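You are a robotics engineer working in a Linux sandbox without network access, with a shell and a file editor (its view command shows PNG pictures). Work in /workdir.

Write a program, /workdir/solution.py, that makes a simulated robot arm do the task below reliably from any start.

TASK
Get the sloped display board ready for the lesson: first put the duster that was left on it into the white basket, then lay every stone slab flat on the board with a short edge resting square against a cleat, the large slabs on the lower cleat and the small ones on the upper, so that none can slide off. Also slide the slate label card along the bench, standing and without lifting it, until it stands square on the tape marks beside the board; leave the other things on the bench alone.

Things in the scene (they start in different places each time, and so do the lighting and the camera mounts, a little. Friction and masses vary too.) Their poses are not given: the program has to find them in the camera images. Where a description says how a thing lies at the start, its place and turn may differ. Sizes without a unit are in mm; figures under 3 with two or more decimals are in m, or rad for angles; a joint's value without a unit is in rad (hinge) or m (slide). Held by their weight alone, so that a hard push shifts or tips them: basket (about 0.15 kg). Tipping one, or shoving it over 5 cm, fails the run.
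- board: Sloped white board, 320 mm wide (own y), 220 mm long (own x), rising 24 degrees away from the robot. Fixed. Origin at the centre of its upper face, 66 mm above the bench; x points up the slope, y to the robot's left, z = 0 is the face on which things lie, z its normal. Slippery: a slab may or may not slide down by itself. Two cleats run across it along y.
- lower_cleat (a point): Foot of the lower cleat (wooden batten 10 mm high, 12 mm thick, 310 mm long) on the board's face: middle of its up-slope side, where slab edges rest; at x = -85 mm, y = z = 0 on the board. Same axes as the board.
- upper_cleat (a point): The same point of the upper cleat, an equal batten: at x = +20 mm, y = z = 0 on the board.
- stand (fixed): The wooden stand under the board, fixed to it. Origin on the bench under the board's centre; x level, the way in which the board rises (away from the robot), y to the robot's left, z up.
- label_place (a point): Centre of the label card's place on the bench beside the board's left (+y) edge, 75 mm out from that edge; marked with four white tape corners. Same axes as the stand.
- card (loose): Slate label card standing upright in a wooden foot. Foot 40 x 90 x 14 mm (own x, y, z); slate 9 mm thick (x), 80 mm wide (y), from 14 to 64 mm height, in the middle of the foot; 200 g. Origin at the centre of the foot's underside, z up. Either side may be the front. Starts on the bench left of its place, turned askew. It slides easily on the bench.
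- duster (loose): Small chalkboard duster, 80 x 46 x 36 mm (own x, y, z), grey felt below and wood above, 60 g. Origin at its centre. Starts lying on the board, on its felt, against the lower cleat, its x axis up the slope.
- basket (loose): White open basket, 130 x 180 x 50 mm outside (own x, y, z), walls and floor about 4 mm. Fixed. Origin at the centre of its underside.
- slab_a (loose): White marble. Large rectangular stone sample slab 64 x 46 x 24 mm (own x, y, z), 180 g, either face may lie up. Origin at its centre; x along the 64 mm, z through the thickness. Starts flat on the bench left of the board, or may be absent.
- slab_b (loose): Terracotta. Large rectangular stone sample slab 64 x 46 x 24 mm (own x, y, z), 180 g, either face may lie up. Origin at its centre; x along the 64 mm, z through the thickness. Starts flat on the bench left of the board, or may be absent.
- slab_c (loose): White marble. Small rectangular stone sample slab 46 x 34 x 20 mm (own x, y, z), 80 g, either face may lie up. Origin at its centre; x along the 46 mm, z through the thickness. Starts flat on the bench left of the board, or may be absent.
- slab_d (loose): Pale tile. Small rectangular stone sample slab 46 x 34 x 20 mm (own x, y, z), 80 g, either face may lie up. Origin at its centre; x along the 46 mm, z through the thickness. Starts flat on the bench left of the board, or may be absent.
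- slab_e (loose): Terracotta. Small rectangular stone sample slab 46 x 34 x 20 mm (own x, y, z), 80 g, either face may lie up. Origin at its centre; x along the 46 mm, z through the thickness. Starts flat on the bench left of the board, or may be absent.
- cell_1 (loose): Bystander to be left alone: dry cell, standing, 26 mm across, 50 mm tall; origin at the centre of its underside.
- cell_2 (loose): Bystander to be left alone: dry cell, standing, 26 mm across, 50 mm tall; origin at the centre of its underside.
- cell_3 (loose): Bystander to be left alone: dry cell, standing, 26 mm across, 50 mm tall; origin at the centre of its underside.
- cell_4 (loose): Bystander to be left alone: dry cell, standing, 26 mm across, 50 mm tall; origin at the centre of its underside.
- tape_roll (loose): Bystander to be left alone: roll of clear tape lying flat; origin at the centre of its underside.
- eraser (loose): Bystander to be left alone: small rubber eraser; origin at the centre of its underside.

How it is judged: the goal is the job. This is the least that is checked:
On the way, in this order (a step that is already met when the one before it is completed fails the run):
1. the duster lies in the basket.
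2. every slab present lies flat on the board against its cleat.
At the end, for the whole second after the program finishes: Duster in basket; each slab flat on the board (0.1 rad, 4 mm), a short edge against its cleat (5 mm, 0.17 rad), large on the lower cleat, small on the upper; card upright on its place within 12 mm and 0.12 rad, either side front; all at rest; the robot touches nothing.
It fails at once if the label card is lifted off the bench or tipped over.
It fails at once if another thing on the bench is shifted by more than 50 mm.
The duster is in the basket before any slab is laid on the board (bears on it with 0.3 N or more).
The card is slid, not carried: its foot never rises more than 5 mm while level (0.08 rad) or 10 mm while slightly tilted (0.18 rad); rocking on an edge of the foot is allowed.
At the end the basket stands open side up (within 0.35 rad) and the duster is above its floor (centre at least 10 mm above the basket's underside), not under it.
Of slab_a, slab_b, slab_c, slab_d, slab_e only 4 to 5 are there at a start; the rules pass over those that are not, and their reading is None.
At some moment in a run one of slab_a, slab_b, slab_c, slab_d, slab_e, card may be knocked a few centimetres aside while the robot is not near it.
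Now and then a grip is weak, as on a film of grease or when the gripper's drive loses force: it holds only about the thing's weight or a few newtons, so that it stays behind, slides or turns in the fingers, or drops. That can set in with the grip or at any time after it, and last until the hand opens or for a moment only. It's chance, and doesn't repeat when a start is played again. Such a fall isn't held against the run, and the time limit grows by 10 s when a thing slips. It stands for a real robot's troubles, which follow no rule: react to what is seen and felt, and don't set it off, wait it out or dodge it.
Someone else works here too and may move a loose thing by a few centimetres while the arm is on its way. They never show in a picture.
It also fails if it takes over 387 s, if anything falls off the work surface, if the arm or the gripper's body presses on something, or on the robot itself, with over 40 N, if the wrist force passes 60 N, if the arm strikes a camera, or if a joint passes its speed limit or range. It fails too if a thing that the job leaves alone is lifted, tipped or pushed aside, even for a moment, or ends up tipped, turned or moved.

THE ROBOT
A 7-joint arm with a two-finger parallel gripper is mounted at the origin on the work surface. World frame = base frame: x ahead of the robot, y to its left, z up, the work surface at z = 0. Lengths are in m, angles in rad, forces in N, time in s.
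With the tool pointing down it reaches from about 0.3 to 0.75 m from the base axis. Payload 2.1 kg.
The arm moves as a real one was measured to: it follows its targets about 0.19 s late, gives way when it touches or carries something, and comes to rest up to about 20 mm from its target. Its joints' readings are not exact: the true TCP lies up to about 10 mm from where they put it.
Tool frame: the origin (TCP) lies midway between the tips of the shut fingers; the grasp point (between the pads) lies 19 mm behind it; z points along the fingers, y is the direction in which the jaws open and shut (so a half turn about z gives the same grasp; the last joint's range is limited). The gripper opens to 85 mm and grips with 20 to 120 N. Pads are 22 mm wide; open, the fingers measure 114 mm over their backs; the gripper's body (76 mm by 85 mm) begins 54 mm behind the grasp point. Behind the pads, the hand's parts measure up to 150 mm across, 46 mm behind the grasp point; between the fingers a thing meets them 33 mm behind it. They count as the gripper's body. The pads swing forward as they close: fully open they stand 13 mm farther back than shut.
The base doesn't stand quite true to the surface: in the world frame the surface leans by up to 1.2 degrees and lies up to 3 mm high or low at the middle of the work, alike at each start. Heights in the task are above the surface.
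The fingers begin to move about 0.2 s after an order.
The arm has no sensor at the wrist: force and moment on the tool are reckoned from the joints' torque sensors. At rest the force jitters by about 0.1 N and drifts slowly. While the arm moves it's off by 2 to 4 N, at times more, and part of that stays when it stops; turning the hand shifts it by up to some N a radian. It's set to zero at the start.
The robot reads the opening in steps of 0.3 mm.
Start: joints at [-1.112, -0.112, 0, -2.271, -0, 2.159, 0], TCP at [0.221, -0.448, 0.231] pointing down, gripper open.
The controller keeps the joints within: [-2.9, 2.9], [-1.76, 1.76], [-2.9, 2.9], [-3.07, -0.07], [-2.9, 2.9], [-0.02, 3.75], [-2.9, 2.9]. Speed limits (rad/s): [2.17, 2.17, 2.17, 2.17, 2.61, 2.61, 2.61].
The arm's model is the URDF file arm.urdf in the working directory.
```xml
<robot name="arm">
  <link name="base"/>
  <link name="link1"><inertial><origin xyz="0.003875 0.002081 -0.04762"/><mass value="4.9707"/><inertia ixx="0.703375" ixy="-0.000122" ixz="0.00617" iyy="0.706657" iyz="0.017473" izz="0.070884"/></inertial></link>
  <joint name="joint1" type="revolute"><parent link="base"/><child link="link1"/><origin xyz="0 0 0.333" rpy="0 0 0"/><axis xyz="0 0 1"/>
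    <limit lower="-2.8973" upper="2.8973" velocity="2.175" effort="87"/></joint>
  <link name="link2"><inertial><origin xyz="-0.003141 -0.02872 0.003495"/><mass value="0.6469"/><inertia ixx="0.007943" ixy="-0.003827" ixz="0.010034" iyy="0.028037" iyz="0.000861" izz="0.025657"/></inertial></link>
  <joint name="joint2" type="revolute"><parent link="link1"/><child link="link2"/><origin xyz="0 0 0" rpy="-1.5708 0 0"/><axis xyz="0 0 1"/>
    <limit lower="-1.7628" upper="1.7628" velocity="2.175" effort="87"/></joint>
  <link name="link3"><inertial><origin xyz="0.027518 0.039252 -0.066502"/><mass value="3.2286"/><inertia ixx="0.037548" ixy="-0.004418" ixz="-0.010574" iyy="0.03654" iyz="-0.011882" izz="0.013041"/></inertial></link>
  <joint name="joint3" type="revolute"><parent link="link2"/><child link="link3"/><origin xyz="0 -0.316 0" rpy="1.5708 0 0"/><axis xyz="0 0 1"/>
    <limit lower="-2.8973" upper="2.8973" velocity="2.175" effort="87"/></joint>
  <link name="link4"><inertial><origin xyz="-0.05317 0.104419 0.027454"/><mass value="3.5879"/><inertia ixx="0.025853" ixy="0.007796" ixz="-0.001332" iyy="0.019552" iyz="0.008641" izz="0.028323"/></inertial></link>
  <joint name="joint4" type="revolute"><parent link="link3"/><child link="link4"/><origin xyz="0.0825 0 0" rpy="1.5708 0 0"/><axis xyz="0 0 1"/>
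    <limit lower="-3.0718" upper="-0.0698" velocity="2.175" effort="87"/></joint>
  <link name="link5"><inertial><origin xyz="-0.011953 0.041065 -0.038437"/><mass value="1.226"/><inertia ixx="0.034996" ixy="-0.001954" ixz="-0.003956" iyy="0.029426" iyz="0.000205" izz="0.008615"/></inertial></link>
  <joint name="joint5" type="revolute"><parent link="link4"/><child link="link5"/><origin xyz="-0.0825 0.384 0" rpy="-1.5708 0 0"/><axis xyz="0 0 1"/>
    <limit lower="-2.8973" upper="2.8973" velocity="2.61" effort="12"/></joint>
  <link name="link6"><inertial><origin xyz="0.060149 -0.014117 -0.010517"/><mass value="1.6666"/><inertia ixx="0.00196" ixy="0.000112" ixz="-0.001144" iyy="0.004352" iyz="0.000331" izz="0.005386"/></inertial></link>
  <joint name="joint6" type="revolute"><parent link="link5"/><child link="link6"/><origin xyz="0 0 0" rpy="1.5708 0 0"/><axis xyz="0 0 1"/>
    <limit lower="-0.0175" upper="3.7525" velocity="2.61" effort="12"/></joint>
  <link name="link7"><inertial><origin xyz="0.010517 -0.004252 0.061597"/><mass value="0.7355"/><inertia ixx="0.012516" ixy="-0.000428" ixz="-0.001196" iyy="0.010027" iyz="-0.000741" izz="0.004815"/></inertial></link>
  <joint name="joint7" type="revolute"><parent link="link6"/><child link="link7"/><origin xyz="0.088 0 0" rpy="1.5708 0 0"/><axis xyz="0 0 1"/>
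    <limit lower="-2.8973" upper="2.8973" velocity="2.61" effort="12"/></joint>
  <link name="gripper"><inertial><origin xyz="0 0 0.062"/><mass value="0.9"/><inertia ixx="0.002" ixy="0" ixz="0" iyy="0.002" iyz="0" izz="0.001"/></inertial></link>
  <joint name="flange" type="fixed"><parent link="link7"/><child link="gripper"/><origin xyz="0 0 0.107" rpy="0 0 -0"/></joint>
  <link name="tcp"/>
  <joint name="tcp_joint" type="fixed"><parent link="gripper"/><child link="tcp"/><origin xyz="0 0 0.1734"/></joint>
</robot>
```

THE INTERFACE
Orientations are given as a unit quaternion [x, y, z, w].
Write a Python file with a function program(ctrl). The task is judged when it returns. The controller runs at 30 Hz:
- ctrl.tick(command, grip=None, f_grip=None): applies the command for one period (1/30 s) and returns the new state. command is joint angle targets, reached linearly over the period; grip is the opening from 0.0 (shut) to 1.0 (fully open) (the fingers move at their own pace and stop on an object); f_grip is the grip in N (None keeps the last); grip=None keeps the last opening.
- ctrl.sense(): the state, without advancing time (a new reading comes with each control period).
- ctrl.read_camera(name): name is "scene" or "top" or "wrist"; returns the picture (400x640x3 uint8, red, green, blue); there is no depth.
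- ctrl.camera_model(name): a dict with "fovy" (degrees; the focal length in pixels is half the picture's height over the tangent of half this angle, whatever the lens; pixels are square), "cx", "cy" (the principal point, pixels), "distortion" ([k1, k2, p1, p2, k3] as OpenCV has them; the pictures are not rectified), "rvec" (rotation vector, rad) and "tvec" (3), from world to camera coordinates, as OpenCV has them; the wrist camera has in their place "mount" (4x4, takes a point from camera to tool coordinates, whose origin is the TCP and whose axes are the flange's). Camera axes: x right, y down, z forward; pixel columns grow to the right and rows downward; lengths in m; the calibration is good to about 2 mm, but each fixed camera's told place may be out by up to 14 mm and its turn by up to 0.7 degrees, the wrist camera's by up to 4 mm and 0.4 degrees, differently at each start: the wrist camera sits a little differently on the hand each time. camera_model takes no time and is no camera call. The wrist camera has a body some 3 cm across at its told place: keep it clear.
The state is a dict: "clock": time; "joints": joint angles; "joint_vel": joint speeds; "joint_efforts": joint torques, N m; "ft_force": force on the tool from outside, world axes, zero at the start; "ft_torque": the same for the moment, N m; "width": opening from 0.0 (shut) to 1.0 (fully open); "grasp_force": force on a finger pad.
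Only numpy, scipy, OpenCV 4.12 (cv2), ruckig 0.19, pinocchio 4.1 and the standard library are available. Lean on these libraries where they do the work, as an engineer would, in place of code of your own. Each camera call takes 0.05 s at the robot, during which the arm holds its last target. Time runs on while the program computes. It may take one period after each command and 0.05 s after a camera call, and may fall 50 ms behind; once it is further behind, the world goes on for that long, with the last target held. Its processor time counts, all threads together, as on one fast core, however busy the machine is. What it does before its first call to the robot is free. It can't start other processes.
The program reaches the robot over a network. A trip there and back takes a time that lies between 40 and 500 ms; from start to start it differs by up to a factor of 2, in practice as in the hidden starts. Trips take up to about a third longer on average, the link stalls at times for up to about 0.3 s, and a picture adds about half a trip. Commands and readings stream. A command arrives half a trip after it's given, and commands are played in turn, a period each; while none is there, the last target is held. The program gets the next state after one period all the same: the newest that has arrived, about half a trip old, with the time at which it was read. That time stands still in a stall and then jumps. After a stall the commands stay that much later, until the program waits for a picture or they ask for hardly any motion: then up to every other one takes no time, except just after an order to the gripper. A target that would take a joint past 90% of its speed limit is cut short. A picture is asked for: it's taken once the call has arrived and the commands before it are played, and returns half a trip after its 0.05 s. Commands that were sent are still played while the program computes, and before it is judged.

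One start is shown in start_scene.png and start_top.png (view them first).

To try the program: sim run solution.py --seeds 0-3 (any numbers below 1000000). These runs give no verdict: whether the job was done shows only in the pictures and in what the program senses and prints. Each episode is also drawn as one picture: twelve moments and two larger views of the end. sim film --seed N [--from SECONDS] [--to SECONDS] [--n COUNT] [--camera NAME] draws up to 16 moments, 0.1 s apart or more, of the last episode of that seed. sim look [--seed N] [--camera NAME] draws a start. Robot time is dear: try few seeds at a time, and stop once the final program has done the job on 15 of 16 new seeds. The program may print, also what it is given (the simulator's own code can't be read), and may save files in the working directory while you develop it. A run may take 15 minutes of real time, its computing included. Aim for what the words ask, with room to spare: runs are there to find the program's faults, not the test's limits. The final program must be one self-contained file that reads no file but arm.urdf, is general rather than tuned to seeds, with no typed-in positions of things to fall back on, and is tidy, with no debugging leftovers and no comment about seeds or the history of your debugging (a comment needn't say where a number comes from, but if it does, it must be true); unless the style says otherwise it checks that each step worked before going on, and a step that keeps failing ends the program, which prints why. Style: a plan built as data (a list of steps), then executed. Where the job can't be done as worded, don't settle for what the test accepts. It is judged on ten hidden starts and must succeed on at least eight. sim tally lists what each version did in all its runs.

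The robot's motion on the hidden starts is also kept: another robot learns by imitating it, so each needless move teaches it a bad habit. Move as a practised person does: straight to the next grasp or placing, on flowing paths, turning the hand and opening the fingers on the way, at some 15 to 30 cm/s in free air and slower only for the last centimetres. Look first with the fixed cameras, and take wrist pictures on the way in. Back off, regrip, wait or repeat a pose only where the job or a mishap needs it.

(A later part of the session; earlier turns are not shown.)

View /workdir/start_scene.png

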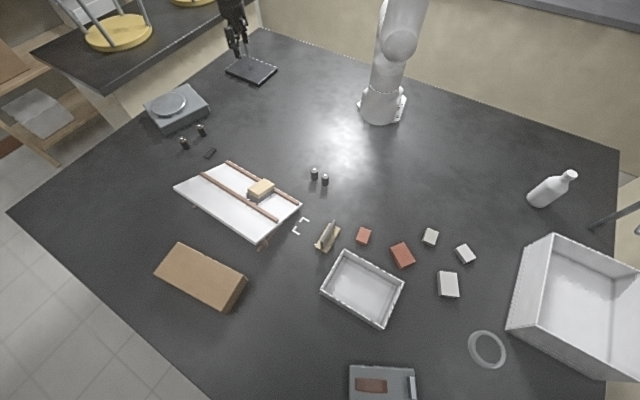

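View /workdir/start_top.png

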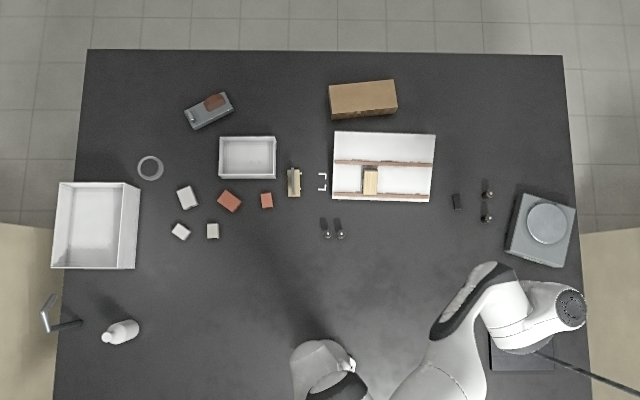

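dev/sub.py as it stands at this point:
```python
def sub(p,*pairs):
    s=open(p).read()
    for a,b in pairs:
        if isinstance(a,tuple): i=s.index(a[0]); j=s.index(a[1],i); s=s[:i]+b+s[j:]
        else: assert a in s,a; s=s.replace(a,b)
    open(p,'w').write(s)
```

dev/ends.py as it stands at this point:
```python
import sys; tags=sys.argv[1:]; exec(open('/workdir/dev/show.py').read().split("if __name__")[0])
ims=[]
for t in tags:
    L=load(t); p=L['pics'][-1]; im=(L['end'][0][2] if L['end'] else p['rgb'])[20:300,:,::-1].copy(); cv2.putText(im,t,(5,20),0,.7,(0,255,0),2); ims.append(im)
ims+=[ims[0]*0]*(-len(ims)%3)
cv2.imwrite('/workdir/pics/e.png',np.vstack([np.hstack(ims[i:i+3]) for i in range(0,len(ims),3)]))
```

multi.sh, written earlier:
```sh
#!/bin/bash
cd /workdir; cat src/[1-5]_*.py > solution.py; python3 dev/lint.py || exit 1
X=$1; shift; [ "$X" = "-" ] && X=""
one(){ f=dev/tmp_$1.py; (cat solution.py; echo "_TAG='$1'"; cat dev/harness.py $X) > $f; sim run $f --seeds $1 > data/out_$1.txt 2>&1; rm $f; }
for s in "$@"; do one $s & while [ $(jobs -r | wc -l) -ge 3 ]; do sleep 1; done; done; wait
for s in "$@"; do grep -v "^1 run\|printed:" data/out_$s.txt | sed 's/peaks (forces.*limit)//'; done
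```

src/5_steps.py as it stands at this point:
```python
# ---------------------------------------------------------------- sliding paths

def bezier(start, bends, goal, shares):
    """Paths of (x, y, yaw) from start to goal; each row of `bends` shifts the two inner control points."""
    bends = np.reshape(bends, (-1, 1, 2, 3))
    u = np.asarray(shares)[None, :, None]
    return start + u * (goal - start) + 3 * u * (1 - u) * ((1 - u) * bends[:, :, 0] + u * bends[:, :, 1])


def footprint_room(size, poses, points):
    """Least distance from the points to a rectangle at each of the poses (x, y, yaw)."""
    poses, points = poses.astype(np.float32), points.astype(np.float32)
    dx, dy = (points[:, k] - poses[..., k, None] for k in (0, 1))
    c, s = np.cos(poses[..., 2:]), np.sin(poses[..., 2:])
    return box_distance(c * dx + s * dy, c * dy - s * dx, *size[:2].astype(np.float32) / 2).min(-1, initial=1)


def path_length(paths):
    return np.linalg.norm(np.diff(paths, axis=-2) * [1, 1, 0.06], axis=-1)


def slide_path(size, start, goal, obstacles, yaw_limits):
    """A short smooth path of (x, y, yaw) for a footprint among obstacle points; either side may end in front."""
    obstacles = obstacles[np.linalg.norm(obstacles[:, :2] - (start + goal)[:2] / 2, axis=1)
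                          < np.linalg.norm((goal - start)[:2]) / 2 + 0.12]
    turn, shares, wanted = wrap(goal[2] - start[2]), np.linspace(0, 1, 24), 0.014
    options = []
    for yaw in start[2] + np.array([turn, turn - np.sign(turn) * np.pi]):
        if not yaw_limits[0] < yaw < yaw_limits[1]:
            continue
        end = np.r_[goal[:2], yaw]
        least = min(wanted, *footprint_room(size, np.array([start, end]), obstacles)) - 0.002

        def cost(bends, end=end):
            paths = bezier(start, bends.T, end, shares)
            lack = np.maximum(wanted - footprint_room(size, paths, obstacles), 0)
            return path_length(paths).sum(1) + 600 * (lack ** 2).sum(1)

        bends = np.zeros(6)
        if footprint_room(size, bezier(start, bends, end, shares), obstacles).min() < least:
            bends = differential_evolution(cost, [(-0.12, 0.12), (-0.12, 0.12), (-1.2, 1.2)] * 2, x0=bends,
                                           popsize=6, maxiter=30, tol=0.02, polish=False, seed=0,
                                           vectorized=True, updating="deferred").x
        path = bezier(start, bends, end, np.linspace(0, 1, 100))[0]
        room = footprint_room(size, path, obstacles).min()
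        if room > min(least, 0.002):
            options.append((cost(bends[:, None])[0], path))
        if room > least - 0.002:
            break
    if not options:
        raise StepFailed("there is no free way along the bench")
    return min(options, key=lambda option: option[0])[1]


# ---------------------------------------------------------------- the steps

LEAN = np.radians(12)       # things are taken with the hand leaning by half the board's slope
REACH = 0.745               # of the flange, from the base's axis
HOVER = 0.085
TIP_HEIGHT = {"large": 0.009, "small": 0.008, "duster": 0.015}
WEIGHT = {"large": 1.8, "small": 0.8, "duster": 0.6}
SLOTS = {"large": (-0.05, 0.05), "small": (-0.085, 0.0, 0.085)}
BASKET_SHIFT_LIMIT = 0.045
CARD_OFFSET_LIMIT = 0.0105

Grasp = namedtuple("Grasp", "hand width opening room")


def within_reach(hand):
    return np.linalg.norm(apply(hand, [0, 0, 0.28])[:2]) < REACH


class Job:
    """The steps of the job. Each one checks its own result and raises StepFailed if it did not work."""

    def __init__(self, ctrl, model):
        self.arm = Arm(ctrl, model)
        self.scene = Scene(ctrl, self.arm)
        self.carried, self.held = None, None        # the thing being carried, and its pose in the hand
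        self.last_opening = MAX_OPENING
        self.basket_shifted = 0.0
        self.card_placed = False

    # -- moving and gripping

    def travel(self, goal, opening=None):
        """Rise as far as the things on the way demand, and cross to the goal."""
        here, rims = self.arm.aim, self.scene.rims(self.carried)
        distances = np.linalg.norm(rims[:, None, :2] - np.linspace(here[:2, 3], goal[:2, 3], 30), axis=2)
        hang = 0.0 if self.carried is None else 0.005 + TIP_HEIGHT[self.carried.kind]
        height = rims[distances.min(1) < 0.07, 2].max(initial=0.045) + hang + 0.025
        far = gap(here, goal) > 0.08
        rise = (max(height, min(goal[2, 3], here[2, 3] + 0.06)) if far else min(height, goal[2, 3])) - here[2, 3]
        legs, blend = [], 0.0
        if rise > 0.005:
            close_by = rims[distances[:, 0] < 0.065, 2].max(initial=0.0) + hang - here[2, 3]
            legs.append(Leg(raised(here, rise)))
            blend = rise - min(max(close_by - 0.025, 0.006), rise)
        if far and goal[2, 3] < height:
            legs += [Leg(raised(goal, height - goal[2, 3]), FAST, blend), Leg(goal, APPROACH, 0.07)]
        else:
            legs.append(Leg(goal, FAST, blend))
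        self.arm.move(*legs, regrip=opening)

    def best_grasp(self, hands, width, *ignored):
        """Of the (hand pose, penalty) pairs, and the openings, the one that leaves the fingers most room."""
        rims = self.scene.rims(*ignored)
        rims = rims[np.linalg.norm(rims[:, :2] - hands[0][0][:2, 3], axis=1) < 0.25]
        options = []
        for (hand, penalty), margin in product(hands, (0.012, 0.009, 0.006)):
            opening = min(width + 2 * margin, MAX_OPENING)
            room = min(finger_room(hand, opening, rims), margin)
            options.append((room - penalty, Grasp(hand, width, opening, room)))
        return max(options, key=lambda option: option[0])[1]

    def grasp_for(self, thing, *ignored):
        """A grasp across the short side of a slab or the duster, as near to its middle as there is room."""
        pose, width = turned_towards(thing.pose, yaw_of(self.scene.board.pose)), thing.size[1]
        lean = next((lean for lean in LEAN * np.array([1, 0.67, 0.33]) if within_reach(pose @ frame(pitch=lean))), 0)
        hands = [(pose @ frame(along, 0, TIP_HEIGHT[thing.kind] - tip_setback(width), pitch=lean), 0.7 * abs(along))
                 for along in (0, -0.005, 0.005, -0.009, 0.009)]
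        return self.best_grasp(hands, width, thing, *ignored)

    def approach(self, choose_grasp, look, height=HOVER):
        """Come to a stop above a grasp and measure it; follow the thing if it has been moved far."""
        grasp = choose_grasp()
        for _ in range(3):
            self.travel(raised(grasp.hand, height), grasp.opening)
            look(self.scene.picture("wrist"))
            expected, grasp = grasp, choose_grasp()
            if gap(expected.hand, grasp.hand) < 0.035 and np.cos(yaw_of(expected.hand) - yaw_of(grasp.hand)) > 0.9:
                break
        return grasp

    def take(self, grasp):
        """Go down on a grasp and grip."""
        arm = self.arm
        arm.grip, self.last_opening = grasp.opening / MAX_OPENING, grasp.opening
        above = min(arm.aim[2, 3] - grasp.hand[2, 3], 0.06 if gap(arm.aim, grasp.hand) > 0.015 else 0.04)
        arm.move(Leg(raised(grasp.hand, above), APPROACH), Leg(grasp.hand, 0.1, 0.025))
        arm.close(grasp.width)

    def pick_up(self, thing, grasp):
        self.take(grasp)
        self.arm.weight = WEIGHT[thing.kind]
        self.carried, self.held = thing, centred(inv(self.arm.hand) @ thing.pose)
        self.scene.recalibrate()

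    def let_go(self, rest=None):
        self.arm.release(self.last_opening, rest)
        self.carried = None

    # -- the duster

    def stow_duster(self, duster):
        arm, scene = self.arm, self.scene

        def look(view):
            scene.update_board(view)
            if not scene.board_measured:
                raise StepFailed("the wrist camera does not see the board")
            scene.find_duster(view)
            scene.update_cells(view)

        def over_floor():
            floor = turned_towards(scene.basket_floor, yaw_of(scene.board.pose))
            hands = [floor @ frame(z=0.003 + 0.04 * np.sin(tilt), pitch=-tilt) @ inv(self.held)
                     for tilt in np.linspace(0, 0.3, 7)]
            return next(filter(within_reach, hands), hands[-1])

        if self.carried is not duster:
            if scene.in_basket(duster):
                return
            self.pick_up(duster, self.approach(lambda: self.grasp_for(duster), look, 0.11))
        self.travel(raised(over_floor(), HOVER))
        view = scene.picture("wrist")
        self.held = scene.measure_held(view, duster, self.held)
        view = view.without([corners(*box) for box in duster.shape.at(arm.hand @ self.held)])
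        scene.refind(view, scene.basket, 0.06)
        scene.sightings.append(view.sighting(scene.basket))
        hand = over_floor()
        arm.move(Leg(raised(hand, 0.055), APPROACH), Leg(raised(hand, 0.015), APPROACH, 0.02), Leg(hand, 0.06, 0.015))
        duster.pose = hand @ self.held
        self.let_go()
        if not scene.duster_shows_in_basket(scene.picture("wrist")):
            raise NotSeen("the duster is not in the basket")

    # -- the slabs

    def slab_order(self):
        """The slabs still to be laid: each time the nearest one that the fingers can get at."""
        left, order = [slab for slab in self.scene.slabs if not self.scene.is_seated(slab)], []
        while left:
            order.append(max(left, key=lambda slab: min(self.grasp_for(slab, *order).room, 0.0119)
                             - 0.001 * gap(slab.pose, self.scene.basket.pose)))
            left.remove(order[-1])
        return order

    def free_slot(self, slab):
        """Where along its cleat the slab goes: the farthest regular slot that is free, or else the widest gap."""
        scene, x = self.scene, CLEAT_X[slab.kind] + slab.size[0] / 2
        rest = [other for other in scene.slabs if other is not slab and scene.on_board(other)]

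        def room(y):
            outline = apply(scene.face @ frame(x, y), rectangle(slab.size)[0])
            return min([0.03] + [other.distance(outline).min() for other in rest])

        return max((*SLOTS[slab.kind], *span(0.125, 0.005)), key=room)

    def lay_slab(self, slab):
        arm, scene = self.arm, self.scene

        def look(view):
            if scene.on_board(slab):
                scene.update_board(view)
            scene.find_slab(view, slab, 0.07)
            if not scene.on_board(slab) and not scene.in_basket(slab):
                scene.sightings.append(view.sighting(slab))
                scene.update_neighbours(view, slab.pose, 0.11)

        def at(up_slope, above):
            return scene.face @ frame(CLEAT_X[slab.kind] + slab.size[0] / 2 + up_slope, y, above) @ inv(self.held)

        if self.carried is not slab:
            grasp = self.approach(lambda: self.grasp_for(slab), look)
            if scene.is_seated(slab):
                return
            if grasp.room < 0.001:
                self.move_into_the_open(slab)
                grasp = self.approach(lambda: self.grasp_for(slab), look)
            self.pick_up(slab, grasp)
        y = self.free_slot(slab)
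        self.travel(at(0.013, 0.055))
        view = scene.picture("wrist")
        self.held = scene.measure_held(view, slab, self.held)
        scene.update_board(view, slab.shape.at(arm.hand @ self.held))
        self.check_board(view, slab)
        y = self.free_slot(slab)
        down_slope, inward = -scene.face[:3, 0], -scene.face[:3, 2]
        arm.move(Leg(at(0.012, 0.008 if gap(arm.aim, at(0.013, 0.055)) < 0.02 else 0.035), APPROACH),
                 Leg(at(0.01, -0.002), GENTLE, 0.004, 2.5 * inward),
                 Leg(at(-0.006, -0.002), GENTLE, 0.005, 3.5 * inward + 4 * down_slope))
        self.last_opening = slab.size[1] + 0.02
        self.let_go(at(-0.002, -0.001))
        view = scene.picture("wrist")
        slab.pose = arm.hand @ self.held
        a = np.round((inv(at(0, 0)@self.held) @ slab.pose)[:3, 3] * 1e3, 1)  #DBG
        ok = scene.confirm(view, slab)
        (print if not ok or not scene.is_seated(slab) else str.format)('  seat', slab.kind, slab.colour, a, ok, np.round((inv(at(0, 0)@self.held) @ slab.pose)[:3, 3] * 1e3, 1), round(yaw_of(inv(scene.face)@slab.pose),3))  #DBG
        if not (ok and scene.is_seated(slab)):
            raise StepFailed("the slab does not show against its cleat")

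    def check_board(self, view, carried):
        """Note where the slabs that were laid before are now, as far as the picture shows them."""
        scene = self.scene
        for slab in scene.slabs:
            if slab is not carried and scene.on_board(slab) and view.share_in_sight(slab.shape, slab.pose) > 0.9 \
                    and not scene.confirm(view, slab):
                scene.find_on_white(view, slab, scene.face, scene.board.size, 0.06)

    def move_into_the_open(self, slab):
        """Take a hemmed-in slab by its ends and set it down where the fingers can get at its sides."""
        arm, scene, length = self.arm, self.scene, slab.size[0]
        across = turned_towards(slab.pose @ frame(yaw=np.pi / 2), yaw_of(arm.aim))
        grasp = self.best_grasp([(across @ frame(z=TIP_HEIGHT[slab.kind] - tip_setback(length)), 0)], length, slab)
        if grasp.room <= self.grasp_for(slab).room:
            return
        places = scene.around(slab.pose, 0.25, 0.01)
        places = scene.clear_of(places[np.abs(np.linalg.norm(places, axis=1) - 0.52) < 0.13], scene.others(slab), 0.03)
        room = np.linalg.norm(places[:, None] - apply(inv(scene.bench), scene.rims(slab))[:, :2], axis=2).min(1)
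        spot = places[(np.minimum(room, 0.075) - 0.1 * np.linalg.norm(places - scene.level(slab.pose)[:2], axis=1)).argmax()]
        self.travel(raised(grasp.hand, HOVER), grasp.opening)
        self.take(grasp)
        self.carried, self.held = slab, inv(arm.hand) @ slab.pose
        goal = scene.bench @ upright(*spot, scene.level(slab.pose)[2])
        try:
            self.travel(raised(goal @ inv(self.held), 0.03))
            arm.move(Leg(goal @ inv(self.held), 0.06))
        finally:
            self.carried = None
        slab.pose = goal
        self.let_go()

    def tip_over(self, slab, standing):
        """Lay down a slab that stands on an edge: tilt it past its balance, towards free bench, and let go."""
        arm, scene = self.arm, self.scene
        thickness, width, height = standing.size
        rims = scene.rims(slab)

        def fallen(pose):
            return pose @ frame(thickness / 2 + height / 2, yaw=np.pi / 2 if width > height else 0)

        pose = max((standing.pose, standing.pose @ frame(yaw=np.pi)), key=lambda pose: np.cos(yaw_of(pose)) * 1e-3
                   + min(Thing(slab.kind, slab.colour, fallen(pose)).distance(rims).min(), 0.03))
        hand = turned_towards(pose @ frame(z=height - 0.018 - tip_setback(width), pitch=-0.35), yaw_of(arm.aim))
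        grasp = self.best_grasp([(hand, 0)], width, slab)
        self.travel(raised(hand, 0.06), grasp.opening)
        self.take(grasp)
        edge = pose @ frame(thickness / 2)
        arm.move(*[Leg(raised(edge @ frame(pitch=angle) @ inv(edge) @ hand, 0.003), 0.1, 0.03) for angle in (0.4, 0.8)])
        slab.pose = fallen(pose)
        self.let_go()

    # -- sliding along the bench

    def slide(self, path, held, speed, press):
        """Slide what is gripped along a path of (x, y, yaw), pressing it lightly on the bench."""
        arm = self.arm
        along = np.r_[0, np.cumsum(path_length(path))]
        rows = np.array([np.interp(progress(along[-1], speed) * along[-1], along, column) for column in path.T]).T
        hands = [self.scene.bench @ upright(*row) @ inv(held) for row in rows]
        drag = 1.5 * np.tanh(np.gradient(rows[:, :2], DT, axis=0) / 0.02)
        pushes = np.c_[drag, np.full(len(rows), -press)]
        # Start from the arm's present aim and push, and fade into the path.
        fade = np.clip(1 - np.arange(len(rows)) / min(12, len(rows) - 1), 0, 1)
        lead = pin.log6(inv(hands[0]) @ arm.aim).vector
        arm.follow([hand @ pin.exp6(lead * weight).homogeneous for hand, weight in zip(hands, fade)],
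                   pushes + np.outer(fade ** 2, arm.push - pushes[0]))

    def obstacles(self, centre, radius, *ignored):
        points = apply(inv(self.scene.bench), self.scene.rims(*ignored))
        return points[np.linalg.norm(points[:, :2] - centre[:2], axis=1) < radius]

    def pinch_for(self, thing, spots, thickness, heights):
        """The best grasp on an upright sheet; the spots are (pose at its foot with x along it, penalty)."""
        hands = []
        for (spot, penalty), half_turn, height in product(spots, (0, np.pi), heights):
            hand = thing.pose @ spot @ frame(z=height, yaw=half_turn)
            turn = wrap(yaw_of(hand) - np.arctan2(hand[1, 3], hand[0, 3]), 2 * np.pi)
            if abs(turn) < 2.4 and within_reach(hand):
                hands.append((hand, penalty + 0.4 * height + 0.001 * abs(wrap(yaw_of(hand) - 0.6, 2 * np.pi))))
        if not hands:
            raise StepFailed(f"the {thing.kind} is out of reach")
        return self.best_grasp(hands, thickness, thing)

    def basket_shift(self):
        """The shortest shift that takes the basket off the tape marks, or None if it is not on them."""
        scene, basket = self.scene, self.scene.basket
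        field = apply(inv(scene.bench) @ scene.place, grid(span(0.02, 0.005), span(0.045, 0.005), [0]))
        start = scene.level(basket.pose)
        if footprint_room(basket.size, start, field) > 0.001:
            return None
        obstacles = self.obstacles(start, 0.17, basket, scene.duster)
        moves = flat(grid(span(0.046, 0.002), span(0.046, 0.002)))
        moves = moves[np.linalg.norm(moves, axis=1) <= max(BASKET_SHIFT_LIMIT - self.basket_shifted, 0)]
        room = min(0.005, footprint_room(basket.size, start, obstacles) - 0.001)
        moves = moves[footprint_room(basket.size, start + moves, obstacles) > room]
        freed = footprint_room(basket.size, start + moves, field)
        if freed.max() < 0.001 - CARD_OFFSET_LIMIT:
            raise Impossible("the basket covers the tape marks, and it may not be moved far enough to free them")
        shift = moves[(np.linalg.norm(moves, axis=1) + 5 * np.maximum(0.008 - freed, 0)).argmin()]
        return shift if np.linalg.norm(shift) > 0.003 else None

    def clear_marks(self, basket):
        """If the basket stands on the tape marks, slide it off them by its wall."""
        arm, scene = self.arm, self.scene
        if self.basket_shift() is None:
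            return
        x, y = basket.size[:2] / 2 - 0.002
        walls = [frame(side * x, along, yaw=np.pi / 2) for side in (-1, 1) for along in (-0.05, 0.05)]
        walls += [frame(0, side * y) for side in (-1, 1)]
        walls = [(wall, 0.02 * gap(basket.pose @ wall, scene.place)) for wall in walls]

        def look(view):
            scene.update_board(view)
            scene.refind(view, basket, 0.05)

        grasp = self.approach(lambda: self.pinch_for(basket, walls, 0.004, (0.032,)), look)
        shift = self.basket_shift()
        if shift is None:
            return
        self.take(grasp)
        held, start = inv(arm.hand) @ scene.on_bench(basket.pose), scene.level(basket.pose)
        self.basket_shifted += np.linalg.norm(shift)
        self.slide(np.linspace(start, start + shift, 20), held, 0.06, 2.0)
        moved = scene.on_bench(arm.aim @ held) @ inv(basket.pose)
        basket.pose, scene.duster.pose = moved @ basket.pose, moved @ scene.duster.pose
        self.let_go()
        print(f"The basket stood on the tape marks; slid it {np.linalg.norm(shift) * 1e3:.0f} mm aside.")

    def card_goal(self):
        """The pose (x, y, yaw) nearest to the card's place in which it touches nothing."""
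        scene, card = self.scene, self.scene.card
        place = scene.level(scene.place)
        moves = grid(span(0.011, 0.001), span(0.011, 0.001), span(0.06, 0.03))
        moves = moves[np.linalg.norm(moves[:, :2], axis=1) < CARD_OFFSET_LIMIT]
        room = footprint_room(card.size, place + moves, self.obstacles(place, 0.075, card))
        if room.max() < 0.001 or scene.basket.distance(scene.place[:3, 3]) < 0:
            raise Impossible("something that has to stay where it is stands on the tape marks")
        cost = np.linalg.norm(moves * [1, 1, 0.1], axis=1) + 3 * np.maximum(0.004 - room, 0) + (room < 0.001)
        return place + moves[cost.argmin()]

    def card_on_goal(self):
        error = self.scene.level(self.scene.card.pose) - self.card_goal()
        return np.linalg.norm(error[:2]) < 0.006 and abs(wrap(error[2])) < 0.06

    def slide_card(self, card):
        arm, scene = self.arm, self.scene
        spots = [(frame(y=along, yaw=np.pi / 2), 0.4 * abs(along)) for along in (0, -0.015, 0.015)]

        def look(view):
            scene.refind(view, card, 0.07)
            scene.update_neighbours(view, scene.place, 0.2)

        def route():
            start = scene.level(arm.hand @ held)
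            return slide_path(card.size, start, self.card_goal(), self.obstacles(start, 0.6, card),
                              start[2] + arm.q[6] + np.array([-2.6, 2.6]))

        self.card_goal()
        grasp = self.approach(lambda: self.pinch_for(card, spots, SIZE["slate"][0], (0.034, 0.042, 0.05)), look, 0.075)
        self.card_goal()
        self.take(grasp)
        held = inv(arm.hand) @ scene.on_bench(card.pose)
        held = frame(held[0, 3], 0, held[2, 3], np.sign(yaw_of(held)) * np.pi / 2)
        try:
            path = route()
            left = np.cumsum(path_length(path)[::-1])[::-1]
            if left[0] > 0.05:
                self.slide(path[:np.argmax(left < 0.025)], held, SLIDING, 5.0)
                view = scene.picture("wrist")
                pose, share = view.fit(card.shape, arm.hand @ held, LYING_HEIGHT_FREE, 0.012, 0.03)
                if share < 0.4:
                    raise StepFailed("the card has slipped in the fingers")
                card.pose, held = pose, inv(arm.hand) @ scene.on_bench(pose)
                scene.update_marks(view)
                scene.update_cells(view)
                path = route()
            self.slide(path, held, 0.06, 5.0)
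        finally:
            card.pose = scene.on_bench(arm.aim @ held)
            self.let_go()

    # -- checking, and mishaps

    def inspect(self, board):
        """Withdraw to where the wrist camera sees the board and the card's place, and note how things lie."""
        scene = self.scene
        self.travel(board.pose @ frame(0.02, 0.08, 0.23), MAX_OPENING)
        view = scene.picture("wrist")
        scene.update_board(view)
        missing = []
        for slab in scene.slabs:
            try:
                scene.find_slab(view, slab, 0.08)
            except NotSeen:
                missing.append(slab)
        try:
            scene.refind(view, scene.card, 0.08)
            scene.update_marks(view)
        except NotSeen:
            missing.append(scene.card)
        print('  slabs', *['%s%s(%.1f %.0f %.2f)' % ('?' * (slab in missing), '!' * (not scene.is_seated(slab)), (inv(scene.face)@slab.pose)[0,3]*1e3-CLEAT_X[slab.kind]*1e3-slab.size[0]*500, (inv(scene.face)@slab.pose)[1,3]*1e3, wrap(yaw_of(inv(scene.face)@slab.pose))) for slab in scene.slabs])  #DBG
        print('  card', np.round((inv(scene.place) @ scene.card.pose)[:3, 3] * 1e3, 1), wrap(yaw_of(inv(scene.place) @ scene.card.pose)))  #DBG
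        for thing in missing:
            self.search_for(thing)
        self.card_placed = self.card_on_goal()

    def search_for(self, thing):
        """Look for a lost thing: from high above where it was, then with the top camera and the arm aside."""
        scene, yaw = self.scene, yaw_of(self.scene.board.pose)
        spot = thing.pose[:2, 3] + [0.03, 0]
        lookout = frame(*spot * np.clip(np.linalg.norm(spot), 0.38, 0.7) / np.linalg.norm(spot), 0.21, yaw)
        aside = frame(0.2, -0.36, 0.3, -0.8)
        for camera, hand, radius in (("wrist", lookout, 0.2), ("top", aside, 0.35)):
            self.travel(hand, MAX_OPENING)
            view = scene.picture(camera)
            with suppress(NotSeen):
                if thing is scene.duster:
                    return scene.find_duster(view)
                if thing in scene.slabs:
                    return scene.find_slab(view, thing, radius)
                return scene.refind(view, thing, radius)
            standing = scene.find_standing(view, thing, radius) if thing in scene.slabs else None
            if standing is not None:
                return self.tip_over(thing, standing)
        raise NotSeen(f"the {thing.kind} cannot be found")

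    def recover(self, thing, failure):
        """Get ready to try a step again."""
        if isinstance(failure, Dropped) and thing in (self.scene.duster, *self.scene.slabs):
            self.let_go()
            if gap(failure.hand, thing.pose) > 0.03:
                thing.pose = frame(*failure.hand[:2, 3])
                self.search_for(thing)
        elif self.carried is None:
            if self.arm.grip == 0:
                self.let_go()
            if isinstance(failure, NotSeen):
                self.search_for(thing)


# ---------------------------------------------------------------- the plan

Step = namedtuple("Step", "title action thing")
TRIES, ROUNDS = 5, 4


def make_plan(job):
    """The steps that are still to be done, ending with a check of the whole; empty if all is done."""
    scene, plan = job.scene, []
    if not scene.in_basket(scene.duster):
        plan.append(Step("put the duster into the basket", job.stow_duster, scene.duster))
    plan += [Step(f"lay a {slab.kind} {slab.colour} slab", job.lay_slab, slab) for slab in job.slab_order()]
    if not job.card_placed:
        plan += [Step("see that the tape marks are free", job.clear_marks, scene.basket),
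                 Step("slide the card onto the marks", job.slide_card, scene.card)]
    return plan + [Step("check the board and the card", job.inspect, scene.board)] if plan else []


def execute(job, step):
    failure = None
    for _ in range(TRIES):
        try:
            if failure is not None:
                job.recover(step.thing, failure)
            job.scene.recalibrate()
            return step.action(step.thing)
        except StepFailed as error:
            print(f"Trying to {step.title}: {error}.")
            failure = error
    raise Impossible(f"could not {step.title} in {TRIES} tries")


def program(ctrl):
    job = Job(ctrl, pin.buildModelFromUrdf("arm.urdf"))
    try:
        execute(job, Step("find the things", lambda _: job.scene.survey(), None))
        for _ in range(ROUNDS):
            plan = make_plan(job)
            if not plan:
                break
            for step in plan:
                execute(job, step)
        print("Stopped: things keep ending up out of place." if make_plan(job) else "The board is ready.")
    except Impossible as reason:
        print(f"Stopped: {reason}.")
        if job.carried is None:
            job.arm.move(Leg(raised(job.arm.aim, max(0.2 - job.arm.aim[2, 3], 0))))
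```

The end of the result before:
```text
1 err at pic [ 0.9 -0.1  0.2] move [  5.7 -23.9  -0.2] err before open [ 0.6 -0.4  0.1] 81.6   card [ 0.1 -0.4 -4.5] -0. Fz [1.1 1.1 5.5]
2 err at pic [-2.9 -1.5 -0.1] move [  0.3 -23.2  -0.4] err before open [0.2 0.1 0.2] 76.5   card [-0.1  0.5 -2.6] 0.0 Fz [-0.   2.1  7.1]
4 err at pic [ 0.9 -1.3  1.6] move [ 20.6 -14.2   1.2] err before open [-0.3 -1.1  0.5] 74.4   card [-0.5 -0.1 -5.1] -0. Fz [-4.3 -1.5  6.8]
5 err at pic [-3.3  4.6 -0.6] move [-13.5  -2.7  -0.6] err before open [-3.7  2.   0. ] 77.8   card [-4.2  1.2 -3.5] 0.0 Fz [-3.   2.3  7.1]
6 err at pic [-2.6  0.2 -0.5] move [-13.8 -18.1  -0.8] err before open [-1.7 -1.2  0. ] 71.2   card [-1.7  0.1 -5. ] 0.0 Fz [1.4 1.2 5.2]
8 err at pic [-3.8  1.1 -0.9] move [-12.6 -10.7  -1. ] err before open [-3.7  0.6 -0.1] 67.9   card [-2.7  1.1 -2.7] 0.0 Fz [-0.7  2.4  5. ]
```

```bash
cd /workdir; python3 - <<'E'
import sys; sys.path.insert(0,'dev'); from sub import sub
sub('src/5_steps.py',('''                path = route()
            self.slide(path, held, 0.06, 5.0)
''','''                path = route()
                lag = 0.7 * np.r_[(arm.aim - arm.hand)[:2, 3], 0]
            self.slide(path + lag, held, 0.06, 4.0)
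'''),('SLIDING, 5.0','SLIDING, 4.0'),('''            path = route()
            left''','''            path, lag = route(), np.zeros(3)
            left'''),('card.pose = scene.on_bench(arm.aim @ held)','card.pose = scene.on_bench(arm.hand @ held)'))
E
cat > dev/drop.py <<'E'
# test only: open the fingers briefly while carrying. (pick-up number, where)
_PLAN={'9':[(2,'mid'),(5,'board')],'10':[(1,'mid'),(4,'edge')],'11':[(1,'early'),(4,'basket')],'12':[(2,'board'),(4,'board')],'13':[(2,'edge'),(4,'edge')],'14':[(2,'board'),(4,'mid')],
       '17':[(1,'edge'),(5,'board')],'19':[(2,'basket'),(4,'edge')],'21':[(2,'edge'),(4,'board')]}[_TAG]
_D=dict(n=0,left=0,job=None)
_pu=Job.pick_up
def _pick(self,t,g): _pu(self,t,g); _D['n']+=1; _D['job']=self; _D['from']=self.arm.aim
Job.pick_up=_pick
_t0=Arm.tick
def _t1(self,c):
    if _PLAN and _D['n']>=_PLAN[0][0] and self.held_width and _D['job'].carried is not None:
        sc=_D['job'].scene; a=self.aim; l=(inv(sc.board.pose)@a)[:3,3]; w=_PLAN[0][1]; d=gap(a,_D['from']); dus=_D['job'].carried.kind=='duster'
        if {'mid':d>.04 if not dus else l[1]>.17,'board':l[1]<.16,'edge':l[1]<.25 if not dus else l[1]>.1,'early':a[2,3]-_D['from'][2,3]>.01,'basket':sc.basket.distance(a[:3,3])<.04 or l[1]<.3}[w]:
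            print('FORCED DROP',w); _PLAN.pop(0); _D['left']=9
    g=self.grip
    if _D['left']>0: _D['left']-=1; self.grip=.75
    _t0(self,c); self.grip=g
Arm.tick=_t1
E
time dev/multi.sh dev/drop.py 9 10 11 12 13 14; python3 dev/ends.py 9 10 11 12 13 14
```

View /workdir/pics/e.png

```text
seed 9: ran (100.83 s, 4.45 s of it while the program computed)
  : {'wrist_N': 16.12, 'joint_speed': 0.61}; upsets: ['basket was moved 22 mm at 7.8 s', 'card knocked at 37.9 s']
    16.5 FORCED DROP mid
    17.8 Trying to lay a large pale slab: it slipped out of the fingers.
    48.4 FORCED DROP board
    50.3 Trying to lay a small pale slab: it slipped out of the fingers.
    96.4   slabs (-0.0 -86 -0.01) (-0.3 -1 -0.00) (-0.4 -49 0.00) (-0.2 85 -0.01) (-0.4 51 -0.01)
    96.4   card [-0.8 -1.6 -2. ] 0.002851575407659679
    96.4 The board is ready.
seed 9 drawn, picture: /workdir/pics/film_81_9.png
seed 10: ran (89.96 s, 2.23 s of it while the program computed)
  : {'wrist_N': 13.66, 'joint_speed': 0.52}; upsets: ['slab_d knocked at 15.7 s']
    7.5 FORCED DROP mid
    9.0 Trying to put the duster into the basket: it slipped out of the fingers.
    39.5 FORCED DROP edge
    41.0 Trying to lay a small pale slab: it slipped out of the fingers.
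    85.3   slabs (-0.1 -52 -0.00) (-0.1 -3 -0.00) (-0.2 -86 0.00) (-0.4 84 -0.01)
    85.3   card [-1.3 -0.9 -0.7] 0.008952186494718406
    85.3 The board is ready.
seed 10 drawn, picture: /workdir/pics/film_80_10.png
seed 11: ran (90.67 s, 1.51 s of it while the program computed)
  : {'wrist_N': 15.46, 'joint_speed': 0.57}; upsets: ['slab_d knocked at 23.1 s']
    5.7 FORCED DROP early
    7.0 Trying to put the duster into the basket: it slipped out of the fingers.
    36.3 FORCED DROP basket
    37.8 Trying to lay a small pale slab: it slipped out of the fingers.
    87.7   slabs (0.1 -1 -0.00) (-0.2 -86 -0.01) (-0.4 50 -0.00) (-0.2 -50 -0.01)
    87.7   card [-0.9 -0.7 -1. ] 0.0005018915304850768
    87.7 The board is ready.
seed 11 drawn, picture: /workdir/pics/film_82_11.png
seed 12: ran (91.68 s, 4.12 s of it while the program computed)
  : {'wrist_N': 13.68, 'joint_speed': 0.59}; upsets: ['slab_c knocked at 14.6 s']
    17.8 FORCED DROP board
    19.3 Trying to lay a small red slab: it slipped out of the fingers.
    39.5 FORCED DROP board
    41.5 Trying to lay a small pale slab: it slipped out of the fingers.
    87.8   slabs (-0.1 -1 -0.02) (-0.2 85 0.00) (-0.3 -51 -0.00) (-0.5 -88 -0.02)
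    87.8   card [-0.8 -0.9 -1.4] 0.0026821561160752516
    87.8 The board is ready.
seed 12 drawn, picture: /workdir/pics/film_83_12.png
seed 13: ran (113.38 s, 2.85 s of it while the program computed)
  : {'wrist_N': 16.79, 'joint_speed': 0.55}; upsets: ['basket was moved 32 mm at 7.1 s', 'slab_a knocked at 46.7 s']
    16.5 Trying to lay a small red slab: it slipped out of the fingers.
    22.3 FORCED DROP edge
    24.0 Trying to lay a small red slab: it slipped out of the fingers.
    36.3 FORCED DROP edge
    37.9 Trying to lay a small red slab: it slipped out of the fingers.
    109.5   slabs (-0.1 -1 -0.00) (-0.3 -51 0.00) (-0.2 83 0.00) (0.1 -88 -0.00) (-0.5 52 -0.01)
    109.5   card [ 1.1 -1.  -0.5] 0.004650601416388955
    109.5 The board is ready.
seed 13 drawn, picture: /workdir/pics/film_84_13.png
seed 14: ran (82.67 s, 2.5 s of it while the program computed)
  : {'wrist_N': 13.07, 'joint_speed': 0.53}; upsets: ['slab_e knocked at 46.0 s']
    17.1 FORCED DROP board
    18.6 Trying to lay a small pale slab: it slipped out of the fingers.
    43.9 FORCED DROP mid
    45.3 Trying to lay a small red slab: it slipped out of the fingers.
    79.3   slabs (-0.3 -86 -0.01) (-0.1 63 -0.01) (0.4 -22 -0.01) (-0.6 -51 -0.01)
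    79.3   card [-0.1  0.1 -1.5] -9.872603706617689e-05
    79.3 The board is ready.
seed 14 drawn, picture: /workdir/pics/film_85_14.png

real	2m34.272s
user	0m1.379s
sys	0m0.257s
```

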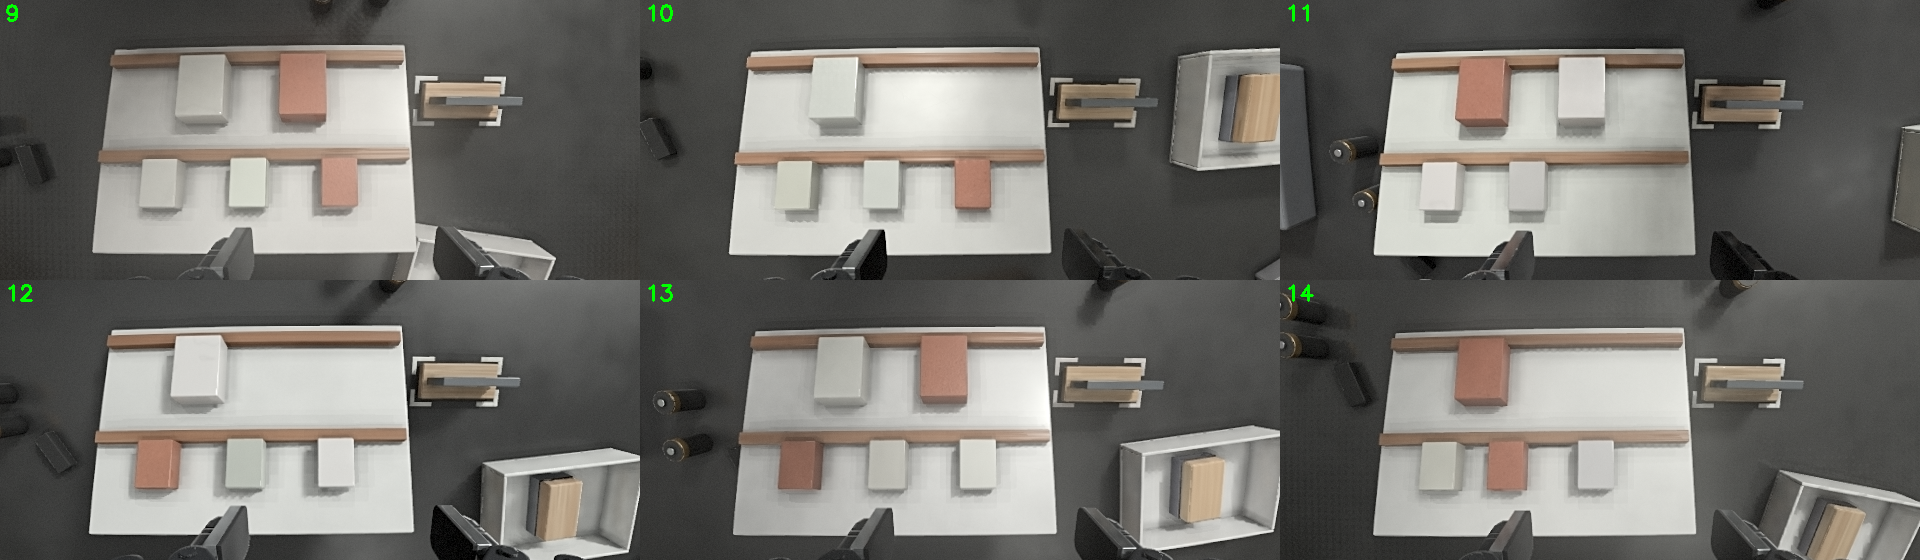

